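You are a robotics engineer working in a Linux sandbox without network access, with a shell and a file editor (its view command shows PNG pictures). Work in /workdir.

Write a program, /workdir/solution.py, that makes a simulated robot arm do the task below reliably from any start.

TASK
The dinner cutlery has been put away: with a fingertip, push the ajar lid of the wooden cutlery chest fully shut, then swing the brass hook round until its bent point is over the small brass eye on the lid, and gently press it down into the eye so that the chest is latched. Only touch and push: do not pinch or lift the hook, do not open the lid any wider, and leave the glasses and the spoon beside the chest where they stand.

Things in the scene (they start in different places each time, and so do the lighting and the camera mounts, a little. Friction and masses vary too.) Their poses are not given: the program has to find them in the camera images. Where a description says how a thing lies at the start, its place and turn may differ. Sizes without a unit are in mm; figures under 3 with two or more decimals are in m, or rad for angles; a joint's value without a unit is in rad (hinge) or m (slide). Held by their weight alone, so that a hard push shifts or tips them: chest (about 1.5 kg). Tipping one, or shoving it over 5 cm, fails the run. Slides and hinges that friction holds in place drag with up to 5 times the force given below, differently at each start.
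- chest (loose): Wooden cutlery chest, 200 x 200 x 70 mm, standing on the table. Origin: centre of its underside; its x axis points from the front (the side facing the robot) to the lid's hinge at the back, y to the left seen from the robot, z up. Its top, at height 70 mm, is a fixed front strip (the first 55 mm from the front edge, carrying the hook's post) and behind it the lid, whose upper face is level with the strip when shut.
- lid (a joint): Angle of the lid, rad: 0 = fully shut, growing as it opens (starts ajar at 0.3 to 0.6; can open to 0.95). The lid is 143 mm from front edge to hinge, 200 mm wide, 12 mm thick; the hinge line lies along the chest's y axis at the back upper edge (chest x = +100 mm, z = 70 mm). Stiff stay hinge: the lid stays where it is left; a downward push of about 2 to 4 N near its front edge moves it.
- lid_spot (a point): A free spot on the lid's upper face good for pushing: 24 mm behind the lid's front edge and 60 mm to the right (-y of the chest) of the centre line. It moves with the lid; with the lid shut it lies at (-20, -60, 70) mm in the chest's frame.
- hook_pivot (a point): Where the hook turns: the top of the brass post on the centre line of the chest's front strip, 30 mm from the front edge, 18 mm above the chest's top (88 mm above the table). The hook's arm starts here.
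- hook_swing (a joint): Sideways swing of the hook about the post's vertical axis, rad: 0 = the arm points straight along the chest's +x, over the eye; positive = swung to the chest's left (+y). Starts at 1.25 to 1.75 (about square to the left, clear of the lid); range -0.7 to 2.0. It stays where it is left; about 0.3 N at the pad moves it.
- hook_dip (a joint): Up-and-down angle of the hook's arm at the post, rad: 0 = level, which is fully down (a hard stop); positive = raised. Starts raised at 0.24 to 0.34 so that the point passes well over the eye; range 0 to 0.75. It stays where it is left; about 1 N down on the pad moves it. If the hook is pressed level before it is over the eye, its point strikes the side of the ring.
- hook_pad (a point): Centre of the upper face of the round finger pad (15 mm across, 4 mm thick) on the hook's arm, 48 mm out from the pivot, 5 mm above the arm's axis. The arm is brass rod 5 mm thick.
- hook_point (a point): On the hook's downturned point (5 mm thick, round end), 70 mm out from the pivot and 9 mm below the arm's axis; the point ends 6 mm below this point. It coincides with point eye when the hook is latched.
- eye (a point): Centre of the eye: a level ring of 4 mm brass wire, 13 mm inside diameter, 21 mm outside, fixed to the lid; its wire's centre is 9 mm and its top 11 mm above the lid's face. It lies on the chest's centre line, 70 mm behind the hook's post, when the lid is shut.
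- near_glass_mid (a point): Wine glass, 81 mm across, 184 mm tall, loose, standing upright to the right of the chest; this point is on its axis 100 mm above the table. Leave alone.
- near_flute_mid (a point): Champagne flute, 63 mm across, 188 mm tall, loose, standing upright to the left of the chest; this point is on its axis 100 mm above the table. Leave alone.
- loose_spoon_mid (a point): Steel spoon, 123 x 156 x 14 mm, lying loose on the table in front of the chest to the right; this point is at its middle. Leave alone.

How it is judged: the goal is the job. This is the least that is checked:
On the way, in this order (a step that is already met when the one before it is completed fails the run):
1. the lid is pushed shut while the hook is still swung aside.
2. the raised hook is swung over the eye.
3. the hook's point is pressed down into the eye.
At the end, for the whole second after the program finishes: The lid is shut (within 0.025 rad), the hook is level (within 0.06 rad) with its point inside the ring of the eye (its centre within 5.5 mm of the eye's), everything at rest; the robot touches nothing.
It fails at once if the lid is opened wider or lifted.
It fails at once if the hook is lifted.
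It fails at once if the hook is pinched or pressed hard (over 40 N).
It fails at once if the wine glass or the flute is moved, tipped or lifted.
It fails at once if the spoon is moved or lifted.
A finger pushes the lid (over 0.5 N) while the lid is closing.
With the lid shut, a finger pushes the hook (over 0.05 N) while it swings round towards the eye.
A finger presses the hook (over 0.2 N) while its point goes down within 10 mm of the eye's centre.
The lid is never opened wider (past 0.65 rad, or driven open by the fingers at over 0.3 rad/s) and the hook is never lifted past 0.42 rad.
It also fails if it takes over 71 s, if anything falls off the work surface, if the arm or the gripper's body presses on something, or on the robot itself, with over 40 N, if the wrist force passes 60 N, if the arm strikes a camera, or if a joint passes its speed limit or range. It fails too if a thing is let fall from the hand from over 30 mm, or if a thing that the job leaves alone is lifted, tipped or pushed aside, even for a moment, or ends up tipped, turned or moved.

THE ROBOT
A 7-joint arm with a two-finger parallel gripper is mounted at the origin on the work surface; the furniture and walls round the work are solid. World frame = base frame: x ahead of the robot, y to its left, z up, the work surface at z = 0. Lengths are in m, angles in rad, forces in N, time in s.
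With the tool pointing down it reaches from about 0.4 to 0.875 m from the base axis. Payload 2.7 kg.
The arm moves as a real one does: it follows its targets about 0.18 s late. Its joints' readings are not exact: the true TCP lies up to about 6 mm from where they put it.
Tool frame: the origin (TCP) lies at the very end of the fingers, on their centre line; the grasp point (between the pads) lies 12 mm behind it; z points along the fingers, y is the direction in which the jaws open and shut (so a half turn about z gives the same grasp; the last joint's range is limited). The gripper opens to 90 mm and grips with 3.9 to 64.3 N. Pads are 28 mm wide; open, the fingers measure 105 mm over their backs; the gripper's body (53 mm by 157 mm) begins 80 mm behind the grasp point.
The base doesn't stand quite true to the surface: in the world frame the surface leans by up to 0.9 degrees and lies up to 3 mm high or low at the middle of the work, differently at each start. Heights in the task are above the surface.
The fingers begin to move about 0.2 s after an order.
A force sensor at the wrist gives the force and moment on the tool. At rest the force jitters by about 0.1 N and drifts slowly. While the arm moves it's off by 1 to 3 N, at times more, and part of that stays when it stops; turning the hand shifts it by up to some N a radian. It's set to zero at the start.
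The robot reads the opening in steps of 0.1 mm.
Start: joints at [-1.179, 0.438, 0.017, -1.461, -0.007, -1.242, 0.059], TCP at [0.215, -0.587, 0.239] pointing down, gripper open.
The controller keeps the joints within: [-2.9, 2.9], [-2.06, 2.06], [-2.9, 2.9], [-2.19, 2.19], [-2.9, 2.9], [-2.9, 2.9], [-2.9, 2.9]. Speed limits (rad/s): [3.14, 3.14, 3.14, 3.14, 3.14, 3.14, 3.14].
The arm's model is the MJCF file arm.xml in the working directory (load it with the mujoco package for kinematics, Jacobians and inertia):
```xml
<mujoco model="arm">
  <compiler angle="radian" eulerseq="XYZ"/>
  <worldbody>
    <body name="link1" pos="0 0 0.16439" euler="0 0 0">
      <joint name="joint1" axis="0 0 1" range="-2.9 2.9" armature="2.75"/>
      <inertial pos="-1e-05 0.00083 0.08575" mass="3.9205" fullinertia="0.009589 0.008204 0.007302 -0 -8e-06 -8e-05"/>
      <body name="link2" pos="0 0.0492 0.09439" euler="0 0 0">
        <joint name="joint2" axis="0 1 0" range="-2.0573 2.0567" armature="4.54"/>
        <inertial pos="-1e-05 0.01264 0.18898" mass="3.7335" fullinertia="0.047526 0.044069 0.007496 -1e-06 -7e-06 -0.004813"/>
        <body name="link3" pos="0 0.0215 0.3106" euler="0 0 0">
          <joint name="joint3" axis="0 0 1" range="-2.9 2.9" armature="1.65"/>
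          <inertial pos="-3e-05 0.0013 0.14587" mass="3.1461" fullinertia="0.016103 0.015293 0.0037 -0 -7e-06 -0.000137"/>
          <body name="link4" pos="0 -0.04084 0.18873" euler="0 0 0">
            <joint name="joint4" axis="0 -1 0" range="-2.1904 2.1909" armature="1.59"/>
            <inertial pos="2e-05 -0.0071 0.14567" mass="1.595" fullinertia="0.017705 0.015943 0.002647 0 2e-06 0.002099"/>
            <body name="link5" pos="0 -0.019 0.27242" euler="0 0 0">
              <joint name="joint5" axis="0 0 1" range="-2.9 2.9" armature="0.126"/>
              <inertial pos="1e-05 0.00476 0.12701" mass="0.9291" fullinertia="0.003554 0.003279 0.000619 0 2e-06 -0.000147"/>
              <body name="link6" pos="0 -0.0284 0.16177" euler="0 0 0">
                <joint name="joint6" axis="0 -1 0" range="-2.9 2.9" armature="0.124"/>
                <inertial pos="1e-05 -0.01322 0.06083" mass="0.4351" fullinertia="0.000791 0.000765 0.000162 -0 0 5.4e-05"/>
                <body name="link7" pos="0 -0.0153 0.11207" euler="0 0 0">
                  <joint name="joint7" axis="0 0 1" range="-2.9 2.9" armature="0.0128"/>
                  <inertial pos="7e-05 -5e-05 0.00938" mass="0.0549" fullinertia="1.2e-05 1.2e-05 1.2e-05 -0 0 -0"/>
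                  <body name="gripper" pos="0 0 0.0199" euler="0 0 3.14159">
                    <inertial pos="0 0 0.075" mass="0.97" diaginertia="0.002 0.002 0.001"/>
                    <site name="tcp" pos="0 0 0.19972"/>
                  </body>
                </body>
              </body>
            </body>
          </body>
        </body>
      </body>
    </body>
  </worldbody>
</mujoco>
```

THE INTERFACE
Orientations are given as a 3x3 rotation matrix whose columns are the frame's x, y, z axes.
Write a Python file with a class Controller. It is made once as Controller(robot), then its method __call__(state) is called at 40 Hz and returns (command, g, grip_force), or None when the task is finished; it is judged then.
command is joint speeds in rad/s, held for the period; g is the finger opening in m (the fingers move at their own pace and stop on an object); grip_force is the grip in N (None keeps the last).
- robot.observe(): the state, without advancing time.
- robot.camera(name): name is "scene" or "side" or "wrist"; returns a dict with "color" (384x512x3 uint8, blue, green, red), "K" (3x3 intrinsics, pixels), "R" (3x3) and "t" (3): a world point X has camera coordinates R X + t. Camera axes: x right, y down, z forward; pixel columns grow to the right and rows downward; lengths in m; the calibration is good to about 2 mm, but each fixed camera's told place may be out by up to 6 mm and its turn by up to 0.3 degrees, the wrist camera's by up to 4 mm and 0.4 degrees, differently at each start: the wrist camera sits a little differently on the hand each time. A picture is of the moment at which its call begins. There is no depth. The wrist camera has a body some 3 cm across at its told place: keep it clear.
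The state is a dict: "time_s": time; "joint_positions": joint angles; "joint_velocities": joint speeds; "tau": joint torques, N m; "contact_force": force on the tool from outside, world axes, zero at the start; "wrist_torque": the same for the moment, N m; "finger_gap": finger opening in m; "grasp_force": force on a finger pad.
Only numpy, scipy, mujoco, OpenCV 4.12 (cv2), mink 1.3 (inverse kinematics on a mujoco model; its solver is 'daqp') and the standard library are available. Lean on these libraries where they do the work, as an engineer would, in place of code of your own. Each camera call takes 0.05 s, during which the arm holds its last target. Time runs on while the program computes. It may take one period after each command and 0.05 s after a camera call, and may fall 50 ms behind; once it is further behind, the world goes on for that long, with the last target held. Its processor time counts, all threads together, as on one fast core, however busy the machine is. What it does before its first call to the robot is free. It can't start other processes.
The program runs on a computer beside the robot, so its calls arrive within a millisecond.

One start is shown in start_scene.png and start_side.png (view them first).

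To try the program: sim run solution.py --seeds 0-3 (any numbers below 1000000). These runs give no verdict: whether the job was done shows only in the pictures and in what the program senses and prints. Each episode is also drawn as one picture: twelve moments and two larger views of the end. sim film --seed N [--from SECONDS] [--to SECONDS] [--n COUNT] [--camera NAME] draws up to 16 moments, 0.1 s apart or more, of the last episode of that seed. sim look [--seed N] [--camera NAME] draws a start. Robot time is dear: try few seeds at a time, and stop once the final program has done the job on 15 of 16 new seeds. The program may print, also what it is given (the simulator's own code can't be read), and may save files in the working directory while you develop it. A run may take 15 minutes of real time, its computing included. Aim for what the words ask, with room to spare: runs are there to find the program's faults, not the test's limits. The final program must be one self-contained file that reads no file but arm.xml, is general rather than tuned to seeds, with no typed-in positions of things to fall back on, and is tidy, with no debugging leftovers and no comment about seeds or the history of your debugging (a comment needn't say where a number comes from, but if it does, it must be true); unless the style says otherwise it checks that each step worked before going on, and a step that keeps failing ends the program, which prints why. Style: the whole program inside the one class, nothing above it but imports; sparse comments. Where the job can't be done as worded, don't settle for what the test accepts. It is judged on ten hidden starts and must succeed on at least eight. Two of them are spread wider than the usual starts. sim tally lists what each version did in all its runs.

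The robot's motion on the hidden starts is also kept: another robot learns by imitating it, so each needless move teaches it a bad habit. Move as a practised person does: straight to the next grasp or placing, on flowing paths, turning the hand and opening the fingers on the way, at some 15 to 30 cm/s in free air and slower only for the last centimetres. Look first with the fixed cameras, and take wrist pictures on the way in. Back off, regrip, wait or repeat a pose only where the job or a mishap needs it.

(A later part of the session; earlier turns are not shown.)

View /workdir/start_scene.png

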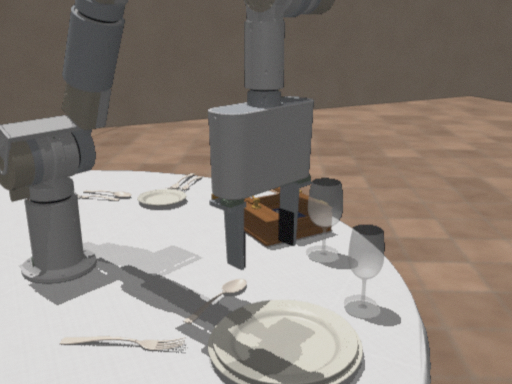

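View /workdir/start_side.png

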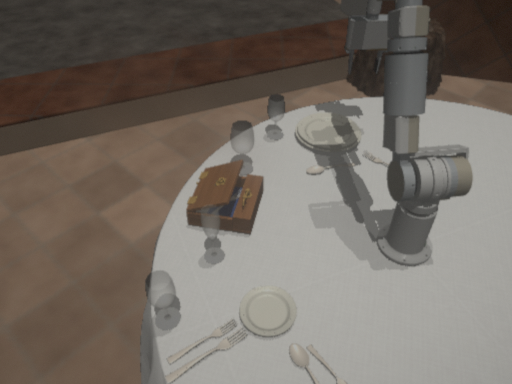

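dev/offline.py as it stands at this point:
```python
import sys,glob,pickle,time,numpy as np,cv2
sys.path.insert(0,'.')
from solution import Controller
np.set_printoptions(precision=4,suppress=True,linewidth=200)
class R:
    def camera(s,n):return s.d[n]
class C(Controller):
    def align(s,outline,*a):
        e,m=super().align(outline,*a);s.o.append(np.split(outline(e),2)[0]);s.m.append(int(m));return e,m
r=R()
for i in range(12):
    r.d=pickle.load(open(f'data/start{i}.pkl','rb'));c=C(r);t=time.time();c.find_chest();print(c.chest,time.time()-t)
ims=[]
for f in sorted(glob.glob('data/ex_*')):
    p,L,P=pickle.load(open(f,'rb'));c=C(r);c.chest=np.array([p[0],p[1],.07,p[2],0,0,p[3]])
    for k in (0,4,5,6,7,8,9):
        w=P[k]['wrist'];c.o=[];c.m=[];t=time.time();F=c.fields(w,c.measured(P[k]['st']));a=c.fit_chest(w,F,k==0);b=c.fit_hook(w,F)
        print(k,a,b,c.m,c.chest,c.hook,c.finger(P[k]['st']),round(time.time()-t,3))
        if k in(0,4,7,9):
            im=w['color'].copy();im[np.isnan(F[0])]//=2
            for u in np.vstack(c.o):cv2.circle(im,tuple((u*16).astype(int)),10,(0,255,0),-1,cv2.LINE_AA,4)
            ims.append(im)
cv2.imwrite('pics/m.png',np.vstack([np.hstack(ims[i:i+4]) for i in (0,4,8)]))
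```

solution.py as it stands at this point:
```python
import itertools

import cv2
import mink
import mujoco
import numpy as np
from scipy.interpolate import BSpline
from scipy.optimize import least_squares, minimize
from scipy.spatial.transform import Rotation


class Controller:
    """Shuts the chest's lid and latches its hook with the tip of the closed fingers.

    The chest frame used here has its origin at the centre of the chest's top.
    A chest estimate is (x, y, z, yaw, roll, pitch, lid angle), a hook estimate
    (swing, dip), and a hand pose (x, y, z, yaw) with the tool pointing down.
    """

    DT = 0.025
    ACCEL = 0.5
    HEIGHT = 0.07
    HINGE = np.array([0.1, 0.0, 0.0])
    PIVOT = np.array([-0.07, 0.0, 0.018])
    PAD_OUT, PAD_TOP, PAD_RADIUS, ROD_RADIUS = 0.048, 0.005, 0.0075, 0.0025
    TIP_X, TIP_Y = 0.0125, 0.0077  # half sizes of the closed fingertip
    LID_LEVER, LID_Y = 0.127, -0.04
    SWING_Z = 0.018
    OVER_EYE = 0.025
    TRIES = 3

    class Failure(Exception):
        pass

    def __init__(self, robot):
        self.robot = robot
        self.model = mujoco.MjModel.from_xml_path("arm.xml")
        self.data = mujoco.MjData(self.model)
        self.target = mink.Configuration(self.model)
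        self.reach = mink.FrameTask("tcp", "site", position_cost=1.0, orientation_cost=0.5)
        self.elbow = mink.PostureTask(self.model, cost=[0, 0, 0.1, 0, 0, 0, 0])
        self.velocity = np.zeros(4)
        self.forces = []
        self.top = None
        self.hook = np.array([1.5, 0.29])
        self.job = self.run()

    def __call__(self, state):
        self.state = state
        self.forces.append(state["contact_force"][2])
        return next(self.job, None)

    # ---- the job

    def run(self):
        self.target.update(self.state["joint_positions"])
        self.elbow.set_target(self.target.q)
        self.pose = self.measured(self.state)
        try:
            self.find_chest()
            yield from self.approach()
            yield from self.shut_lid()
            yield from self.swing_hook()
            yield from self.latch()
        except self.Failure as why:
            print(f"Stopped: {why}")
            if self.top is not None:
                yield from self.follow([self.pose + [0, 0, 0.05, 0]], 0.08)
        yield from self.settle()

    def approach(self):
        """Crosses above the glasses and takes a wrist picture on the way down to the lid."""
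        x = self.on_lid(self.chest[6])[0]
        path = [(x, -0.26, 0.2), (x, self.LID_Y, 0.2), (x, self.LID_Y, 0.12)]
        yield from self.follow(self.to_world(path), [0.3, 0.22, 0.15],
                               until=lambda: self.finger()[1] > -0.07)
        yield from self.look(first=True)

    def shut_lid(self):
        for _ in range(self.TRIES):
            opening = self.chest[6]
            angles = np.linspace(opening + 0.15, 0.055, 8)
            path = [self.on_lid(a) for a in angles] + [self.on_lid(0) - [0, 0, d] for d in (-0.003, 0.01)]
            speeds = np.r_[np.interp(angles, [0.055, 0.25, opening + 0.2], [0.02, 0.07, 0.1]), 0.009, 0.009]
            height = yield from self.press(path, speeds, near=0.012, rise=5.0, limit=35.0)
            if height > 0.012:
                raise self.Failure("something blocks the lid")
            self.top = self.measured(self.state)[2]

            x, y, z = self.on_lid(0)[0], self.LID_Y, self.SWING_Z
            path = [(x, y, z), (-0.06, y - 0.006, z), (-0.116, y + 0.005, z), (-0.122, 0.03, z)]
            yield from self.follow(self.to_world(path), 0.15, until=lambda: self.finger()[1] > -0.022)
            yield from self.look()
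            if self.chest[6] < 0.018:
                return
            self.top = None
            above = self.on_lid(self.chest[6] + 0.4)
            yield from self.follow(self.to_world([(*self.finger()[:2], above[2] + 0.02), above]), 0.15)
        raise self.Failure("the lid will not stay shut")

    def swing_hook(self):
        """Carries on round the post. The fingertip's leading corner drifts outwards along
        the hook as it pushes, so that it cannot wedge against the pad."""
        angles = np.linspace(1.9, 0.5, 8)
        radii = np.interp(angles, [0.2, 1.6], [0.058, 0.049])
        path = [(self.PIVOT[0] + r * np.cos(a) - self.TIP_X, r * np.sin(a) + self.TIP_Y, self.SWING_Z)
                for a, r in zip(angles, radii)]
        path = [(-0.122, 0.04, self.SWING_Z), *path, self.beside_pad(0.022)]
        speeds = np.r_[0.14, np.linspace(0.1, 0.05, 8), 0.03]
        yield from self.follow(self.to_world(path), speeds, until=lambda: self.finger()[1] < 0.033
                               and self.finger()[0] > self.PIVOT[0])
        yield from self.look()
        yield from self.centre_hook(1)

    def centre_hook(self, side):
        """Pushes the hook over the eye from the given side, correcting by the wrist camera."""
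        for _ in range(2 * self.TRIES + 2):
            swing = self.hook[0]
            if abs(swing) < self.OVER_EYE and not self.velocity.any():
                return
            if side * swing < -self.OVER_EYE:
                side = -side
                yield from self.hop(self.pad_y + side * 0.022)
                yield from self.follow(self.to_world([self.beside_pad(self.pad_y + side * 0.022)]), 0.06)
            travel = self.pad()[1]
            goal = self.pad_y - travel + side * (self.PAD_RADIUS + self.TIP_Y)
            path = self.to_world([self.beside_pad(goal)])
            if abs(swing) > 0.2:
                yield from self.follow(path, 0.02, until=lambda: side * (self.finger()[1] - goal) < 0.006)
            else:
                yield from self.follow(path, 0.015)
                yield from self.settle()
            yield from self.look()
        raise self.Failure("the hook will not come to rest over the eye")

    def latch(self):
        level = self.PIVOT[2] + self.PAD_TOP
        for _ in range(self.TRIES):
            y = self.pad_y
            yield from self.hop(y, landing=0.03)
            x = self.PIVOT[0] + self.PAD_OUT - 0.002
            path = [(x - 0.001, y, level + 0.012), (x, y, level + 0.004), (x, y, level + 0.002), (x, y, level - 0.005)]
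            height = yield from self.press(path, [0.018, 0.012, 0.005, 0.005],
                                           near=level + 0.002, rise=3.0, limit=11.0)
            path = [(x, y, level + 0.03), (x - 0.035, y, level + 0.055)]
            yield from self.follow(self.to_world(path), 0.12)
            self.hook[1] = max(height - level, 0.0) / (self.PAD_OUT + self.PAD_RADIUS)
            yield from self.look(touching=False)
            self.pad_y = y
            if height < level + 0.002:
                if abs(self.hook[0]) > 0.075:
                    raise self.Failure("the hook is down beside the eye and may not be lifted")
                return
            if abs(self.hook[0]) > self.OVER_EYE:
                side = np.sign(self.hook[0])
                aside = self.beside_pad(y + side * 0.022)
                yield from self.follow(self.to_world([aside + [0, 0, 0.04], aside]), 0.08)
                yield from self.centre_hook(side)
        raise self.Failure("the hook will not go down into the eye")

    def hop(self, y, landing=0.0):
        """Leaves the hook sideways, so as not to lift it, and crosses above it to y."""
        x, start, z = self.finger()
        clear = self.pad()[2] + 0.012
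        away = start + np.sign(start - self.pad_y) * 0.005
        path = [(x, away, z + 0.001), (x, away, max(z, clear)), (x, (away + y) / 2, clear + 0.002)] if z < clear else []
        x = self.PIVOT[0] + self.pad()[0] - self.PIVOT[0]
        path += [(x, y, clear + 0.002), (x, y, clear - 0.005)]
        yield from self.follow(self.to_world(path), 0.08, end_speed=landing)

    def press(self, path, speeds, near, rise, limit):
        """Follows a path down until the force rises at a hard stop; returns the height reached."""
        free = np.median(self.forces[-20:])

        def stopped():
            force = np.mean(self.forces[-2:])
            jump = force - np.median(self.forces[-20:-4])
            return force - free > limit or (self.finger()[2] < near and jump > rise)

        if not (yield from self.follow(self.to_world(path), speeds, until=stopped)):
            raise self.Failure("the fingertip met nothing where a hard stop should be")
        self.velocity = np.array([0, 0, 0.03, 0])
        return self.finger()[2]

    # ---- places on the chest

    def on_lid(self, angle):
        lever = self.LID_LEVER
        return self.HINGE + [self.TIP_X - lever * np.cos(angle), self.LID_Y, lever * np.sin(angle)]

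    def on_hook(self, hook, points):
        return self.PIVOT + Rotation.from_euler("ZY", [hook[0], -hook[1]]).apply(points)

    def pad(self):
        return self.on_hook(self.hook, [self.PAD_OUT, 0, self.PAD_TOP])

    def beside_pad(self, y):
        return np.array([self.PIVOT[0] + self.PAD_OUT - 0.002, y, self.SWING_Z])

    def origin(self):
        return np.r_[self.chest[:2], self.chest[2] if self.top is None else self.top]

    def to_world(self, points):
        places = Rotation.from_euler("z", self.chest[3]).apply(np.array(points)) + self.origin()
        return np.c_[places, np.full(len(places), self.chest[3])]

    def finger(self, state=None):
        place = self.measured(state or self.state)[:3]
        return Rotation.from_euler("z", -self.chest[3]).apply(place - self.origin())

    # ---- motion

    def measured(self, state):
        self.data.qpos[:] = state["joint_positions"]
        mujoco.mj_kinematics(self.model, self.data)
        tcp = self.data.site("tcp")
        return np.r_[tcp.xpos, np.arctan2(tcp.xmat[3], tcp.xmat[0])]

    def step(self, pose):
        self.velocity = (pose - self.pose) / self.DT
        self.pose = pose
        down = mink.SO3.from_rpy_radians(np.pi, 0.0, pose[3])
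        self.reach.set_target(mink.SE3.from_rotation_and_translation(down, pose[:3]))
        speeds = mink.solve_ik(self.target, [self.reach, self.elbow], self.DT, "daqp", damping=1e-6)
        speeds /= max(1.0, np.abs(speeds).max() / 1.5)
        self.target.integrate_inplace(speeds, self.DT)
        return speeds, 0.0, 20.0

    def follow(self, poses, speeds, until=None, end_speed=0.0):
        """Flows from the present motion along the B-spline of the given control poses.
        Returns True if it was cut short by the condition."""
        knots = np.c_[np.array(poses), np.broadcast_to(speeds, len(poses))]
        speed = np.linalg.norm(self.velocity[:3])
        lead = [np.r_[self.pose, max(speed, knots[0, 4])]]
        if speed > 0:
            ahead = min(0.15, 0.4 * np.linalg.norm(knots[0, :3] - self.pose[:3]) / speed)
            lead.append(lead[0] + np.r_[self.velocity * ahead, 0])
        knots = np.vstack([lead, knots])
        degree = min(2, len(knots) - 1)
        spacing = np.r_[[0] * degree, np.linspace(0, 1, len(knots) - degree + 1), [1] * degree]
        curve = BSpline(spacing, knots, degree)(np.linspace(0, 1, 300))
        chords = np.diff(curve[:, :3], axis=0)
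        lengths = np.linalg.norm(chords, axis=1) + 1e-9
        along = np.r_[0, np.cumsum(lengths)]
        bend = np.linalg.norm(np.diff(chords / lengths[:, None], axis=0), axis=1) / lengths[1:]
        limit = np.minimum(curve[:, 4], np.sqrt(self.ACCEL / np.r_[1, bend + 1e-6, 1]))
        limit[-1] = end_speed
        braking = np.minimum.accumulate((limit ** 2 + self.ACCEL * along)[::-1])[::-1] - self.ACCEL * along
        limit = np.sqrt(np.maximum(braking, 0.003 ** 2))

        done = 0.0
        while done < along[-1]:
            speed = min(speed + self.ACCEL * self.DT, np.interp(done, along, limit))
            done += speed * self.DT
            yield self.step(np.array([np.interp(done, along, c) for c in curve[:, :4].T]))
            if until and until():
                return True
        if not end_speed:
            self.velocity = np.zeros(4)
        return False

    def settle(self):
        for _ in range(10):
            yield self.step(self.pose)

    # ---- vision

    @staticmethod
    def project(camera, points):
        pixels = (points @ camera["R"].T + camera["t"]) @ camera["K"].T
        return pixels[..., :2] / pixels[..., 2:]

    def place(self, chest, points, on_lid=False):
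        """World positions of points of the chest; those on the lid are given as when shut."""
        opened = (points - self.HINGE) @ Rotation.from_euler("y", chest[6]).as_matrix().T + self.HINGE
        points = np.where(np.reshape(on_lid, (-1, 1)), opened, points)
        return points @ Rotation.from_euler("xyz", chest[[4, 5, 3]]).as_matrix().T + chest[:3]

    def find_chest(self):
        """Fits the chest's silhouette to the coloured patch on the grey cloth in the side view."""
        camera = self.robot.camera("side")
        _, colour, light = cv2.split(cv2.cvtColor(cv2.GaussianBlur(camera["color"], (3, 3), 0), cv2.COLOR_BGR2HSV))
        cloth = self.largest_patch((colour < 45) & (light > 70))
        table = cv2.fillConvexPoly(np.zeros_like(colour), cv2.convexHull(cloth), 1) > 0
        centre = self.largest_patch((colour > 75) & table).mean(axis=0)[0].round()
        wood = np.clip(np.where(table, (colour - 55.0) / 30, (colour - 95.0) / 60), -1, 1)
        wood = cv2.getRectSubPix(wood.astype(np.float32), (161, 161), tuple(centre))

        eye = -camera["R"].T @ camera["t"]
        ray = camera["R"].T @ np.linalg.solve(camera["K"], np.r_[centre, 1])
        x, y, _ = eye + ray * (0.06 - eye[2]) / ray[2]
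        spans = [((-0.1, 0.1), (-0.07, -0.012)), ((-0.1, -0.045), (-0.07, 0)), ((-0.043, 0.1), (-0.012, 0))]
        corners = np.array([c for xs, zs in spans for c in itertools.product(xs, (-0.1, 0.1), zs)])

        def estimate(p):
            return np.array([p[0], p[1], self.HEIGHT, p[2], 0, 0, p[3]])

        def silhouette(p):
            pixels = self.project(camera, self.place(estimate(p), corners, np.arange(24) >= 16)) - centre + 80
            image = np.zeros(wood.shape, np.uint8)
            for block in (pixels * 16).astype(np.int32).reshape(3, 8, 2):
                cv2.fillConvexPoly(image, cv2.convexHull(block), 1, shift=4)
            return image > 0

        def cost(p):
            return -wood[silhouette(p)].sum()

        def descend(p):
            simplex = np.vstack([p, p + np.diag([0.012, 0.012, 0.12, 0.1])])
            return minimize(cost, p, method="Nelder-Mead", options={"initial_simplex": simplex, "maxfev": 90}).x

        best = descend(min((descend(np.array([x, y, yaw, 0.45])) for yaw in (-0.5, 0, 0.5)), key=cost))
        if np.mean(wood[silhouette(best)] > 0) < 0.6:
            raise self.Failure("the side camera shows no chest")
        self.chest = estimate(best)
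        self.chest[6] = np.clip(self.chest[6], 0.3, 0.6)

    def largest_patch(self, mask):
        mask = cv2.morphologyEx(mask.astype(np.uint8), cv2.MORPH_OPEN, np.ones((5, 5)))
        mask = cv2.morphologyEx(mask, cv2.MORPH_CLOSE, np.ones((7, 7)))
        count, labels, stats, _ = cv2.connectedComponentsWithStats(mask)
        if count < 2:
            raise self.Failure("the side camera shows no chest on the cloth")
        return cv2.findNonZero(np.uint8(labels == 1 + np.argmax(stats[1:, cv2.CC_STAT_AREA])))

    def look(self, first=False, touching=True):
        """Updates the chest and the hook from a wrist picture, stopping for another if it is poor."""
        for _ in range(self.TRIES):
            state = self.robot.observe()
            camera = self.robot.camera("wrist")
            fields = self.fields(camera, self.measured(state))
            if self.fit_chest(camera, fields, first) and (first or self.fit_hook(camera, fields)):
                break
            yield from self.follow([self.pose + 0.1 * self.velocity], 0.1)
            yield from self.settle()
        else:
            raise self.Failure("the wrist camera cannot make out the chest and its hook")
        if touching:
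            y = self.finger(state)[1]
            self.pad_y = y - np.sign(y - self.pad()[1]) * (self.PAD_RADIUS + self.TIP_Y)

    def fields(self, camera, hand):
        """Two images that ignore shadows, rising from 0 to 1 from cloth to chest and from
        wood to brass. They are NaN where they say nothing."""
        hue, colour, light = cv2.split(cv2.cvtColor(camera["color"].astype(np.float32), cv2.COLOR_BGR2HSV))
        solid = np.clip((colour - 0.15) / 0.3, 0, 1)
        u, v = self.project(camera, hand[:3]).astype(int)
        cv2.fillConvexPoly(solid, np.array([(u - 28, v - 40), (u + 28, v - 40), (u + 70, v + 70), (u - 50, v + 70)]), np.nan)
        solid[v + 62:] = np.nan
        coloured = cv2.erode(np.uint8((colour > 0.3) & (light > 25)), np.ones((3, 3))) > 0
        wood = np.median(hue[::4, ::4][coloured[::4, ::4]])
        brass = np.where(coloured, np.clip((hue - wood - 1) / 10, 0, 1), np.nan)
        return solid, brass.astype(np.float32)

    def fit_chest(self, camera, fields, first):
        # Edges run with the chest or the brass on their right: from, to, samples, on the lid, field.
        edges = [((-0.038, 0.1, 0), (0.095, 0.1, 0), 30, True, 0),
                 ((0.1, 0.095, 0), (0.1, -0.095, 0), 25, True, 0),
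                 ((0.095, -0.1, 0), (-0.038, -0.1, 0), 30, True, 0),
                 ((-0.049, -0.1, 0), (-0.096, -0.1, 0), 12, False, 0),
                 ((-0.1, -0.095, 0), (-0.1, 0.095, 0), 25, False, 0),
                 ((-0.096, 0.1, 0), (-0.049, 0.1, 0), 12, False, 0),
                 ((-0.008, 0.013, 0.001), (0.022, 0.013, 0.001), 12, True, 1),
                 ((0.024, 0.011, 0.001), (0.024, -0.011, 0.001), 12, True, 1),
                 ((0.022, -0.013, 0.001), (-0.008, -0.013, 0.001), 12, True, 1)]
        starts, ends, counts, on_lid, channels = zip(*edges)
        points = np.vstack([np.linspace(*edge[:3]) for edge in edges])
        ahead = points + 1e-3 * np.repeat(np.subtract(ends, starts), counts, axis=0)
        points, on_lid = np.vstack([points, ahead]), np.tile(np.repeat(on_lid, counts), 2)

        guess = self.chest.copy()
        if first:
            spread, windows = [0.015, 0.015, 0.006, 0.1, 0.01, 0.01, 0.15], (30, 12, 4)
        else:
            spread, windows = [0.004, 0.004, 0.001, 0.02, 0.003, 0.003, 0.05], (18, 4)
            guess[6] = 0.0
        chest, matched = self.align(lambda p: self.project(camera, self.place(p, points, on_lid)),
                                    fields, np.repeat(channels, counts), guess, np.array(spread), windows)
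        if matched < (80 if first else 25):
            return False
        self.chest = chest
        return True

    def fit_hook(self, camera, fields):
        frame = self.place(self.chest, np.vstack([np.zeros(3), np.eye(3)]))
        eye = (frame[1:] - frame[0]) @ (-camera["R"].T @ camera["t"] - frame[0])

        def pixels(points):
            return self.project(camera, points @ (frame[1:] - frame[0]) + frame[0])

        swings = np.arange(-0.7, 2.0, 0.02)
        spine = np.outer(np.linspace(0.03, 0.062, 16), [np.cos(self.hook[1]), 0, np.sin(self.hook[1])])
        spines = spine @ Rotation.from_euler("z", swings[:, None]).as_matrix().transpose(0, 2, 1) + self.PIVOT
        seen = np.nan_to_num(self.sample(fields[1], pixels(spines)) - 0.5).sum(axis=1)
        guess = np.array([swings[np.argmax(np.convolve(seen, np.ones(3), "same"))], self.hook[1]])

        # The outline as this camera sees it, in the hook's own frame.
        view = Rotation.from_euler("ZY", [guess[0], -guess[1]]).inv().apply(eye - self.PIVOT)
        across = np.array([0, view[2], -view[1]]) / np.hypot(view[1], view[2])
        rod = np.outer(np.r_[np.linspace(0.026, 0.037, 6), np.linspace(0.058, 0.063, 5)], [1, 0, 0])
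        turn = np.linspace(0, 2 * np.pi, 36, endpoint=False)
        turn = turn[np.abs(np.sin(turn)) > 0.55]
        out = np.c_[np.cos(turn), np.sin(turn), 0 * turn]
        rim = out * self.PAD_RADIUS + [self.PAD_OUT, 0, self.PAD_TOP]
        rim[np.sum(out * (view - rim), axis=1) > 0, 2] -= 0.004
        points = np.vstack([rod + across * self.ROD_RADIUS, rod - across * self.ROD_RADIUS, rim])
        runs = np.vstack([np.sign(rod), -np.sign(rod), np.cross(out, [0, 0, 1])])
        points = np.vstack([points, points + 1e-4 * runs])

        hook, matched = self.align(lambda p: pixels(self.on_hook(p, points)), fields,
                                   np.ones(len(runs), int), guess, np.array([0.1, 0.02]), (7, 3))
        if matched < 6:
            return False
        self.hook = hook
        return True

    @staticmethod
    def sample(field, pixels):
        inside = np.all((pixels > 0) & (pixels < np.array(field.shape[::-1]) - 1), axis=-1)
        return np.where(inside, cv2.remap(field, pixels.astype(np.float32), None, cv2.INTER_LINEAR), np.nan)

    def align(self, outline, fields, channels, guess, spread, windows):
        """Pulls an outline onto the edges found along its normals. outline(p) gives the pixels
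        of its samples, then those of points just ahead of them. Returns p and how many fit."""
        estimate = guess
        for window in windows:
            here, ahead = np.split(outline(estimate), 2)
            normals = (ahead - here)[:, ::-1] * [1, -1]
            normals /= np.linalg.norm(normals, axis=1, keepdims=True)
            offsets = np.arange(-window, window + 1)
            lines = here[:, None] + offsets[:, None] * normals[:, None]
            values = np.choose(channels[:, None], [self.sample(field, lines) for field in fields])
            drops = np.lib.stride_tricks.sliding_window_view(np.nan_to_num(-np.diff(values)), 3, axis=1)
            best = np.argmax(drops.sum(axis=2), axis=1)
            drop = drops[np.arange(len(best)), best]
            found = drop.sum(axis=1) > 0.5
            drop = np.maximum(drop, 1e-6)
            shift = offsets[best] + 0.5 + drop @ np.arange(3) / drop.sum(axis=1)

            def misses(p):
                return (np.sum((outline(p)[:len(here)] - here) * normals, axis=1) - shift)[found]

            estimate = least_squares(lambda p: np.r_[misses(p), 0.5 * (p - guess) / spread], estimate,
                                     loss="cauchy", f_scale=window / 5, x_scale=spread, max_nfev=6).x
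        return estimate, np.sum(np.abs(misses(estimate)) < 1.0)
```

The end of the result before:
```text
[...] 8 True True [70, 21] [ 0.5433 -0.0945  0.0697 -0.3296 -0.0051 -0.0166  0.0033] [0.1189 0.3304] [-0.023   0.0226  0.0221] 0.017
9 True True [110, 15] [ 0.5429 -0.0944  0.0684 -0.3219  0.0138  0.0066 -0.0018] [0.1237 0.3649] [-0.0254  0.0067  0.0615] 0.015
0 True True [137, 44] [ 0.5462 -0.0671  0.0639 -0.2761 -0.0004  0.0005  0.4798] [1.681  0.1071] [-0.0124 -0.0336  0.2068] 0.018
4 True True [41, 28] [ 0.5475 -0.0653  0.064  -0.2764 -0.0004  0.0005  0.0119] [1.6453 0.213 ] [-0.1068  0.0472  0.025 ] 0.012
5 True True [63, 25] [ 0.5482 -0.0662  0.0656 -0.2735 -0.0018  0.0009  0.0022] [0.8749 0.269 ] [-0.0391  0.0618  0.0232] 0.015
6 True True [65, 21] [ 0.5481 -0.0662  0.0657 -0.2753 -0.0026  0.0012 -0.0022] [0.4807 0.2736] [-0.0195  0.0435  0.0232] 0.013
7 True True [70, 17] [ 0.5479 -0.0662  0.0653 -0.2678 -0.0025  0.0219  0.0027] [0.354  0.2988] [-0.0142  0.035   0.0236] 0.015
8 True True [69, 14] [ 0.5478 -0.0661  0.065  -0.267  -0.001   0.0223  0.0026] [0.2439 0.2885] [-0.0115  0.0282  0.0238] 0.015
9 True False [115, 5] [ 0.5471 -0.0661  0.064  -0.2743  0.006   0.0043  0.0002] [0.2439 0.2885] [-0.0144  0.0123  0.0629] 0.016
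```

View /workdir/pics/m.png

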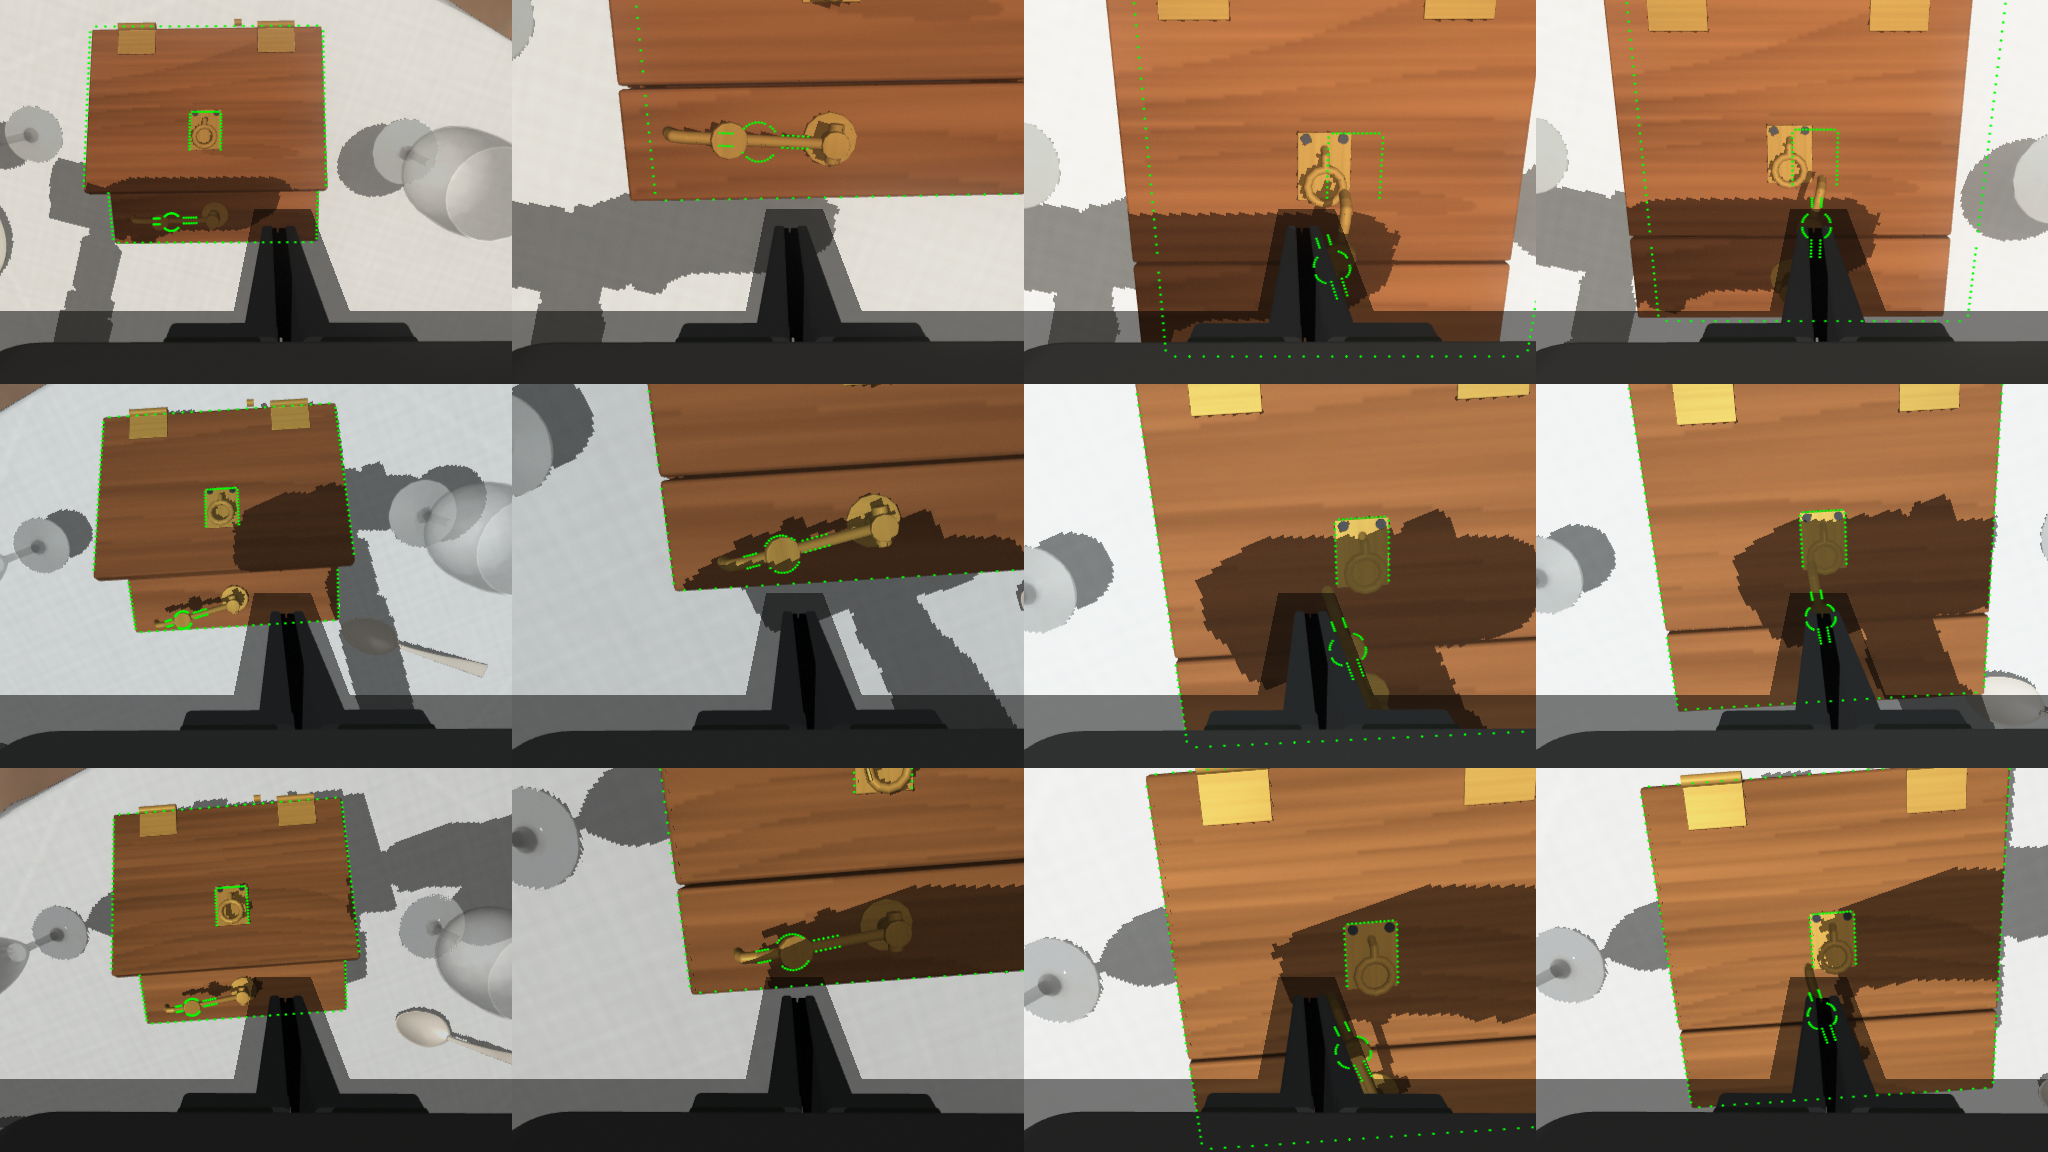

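```bash
cd /workdir; python3 - <<'E'
s=open('solution.py').read()
a=s.index("            def misses(p):")
s=s[:a]+'''            shift, prior = shift[found], 1.5 * np.eye(len(guess))

            def moved(change):
                return np.sum((outline(estimate + change * spread)[:len(here)] - here) * normals, axis=1)

            slopes = approx_fprime(np.zeros(len(guess)), moved, 1e-3)[found]
            misses = shift
            for scale in np.geomspace(window, window / 8, 6):
                weights = 1 / np.hypot(1, misses / scale)
                change = np.linalg.lstsq(np.vstack([slopes * weights[:, None], prior]),
                                         np.r_[shift * weights, prior @ ((guess - estimate) / spread)])[0]
                misses = shift - slopes @ change
            estimate = estimate + change * spread
        return estimate, np.sum(np.abs(misses) < 1.0)
'''
s=s.replace("/ drop.sum(axis=1)\n\n            shift, prior = shift[found], 1.5 * np.eye(len(guess))","/ drop.sum(axis=1)\n            shift = shift[found]")
s=s.replace("        estimate = guess\n","        estimate, prior = guess, 1.5 * np.eye(len(guess))\n")
s=s.replace("import least_squares, minimize","import approx_fprime, minimize")
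s=s.replace("(30, 12, 4)","(30, 20, 8, 3)").replace("(18, 4)","(18, 8, 3)")
a=s.index("        centre = self.largest_patch((colour > 75)");b=s.index("        spans = ")
s=s[:a]+'''        eye = -camera["R"].T @ camera["t"]
        rows, columns = np.indices(colour.shape)
        rays = np.dstack([columns, rows, np.ones(colour.shape)]) @ np.linalg.inv(camera["K"]).T @ camera["R"]
        ground = eye[:2] + rays[..., :2] * (0.06 - eye[2]) / rays[..., 2:]
        in_reach = (np.linalg.norm(ground, axis=2) < 0.9) & (ground[..., 0] > 0.25)
        centre = self.largest_patch((colour > 75) & table & in_reach).mean(axis=0)[0].round()
        x, y = ground[int(centre[1]), int(centre[0])]
        wood = np.clip(np.where(table, (colour - 55.0) / 30, (colour - 95.0) / 60), -1, 1)
        wood = cv2.getRectSubPix(wood.astype(np.float32), (161, 161), tuple(centre))

'''+s[b:]
open('solution.py','w').write(s)
E
OMP_NUM_THREADS=1 python3 dev/offline.py
```

View /workdir/pics/m.png

```text
[ 0.5303 -0.0771  0.07    0.0583  0.      0.      0.3   ] 0.048494577407836914
[ 0.5581 -0.0625  0.07   -0.2736  0.      0.      0.4301] 0.05043649673461914
[0.5398 0.0548 0.07   0.3166 0.     0.     0.31  ] 0.05262947082519531
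[ 0.5389 -0.0954  0.07   -0.3725  0.      0.      0.5464] 0.049381256103515625
[ 0.546  -0.1404  0.07   -0.0859  0.      0.      0.5553] 0.04958653450012207
[ 0.5405  0.1089  0.07   -0.1445  0.      0.      0.3   ] 0.04876446723937988
[ 0.6007 -0.1017  0.07   -0.293   0.      0.      0.4345] 0.0504453182220459
[ 0.5704 -0.0509  0.07   -0.176   0.      0.      0.3   ] 0.04780983924865723
[ 0.5627 -0.1017  0.07   -0.2435  0.      0.      0.3749] 0.045789480209350586
[0.5513 0.0489 0.07   0.2073 0.     0.     0.4642] 0.04267382621765137
[ 0.5827 -0.0491  0.07    0.2355  0.      0.      0.3599] 0.045987606048583984
[ 0.5336 -0.0175  0.07   -0.332   0.      0.      0.3   ] 0.043202877044677734
0 True True [137, 43] [ 0.5339  0.0658  0.0642  0.3281 -0.0007  0.0065  0.4008] [1.4793 0.2893] [-0.0185 -0.0573  0.2067] 0.02
4 True True [45, 37] [ 0.5345  0.0685  0.0643  0.3336 -0.0004  0.0067 -0.0079] [1.456 0.295] [-0.1181  0.0173  0.0247] 0.008
5 True True [68, 25] [ 0.5378  0.07    0.065   0.3136 -0.0002  0.0068  0.0082] [0.7132 0.3057] [-0.0552  0.0336  0.0228] 0.01
6 True True [77, 26] [ 0.5376  0.0698  0.0655  0.3137 -0.0001  0.0072 -0.0005] [0.0841 0.3097] [-0.0334  0.0175  0.0234] 0.009
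7 True True [86, 21] [ 0.5374  0.0698  0.0654  0.315   0.0005  0.0079 -0.0021] [-0.1006  0.312 ] [-0.0278  0.0091  0.0235] 0.008
8 True True [97, 19] [0.5373 0.0698 0.0647 0.3189 0.0015 0.0097 0.0031] [-0.2547  0.3172] [-0.0246  0.0024  0.0242] 0.008
9 True True [112, 16] [0.5371 0.0697 0.0647 0.3174 0.0017 0.0115 0.    ] [-0.2569  0.3269] [-0.0265 -0.0149  0.0636] 0.008
0 True True [141, 37] [ 0.5413 -0.0937  0.0677 -0.3232  0.0072  0.0019  0.5521] [1.7242 0.2893] [-0.0215 -0.0405  0.203 ] 0.011
4 True True [42, 41] [ 0.5426 -0.0931  0.0678 -0.3213  0.0073  0.0019 -0.0015] [1.7148 0.2991] [-0.1173  0.0404  0.0242] 0.008
5 True True [66, 16] [ 0.5436 -0.0946  0.0683 -0.3243  0.0071  0.002   0.0131] [0.9826 0.3207] [-0.0506  0.0563  0.0234] 0.008
6 True True [68, 17] [ 0.5433 -0.0946  0.0687 -0.3234  0.0072  0.002   0.0057] [0.4842 0.336 ] [-0.0306  0.0381  0.0231] 0.008
7 True True [68, 19] [ 0.5432 -0.0946  0.0691 -0.3242  0.0072  0.002   0.0021] [0.2955 0.3369] [-0.0253  0.0299  0.0228] 0.008
8 True True [71, 22] [ 0.5431 -0.0946  0.0689 -0.3238  0.0073  0.0017  0.0024] [0.132  0.3365] [-0.0226  0.0229  0.0228] 0.008
9 True True [111, 14] [ 0.543  -0.0942  0.0685 -0.3221  0.0079  0.0027 -0.0041] [0.1159 0.3453] [-0.0254  0.0065  0.0615] 0.008
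0 True True [137, 37] [ 0.5463 -0.067   0.063  -0.2758  0.002   0.001   0.49  ] [1.6212 0.2891] [-0.0125 -0.0336  0.2078] 0.01
4 True True [47, 36] [ 0.5473 -0.0655  0.0635 -0.2761  0.0026  0.0012  0.0155] [1.6246 0.2843] [-0.1067  0.0475  0.0255] 0.008
5 True True [63, 25] [ 0.5482 -0.0661  0.0639 -0.2743  0.0026  0.0012  0.0193] [0.8771 0.2878] [-0.0391  0.0618  0.0248] 0.008
6 True True [66, 18] [ 0.5479 -0.0662  0.0642 -0.2725  0.0026  0.0011  0.0107] [0.4864 0.2857] [-0.0193  0.0436  0.0247] 0.008
7 True True [65, 18] [ 0.5478 -0.0662  0.0642 -0.2719  0.0026  0.0013  0.0097] [0.3454 0.2921] [-0.0143  0.035   0.0247] 0.008
8 True True [65, 16] [ 0.5477 -0.0661  0.0638 -0.2702  0.0024  0.0017  0.011 ] [0.2444 0.2978] [-0.0115  0.0282  0.025 ] 0.008
9 True False [114, 4] [ 0.547  -0.066   0.0639 -0.2741  0.003   0.0019  0.0005] [0.2444 0.2978] [-0.0143  0.0122  0.063 ] 0.007
```

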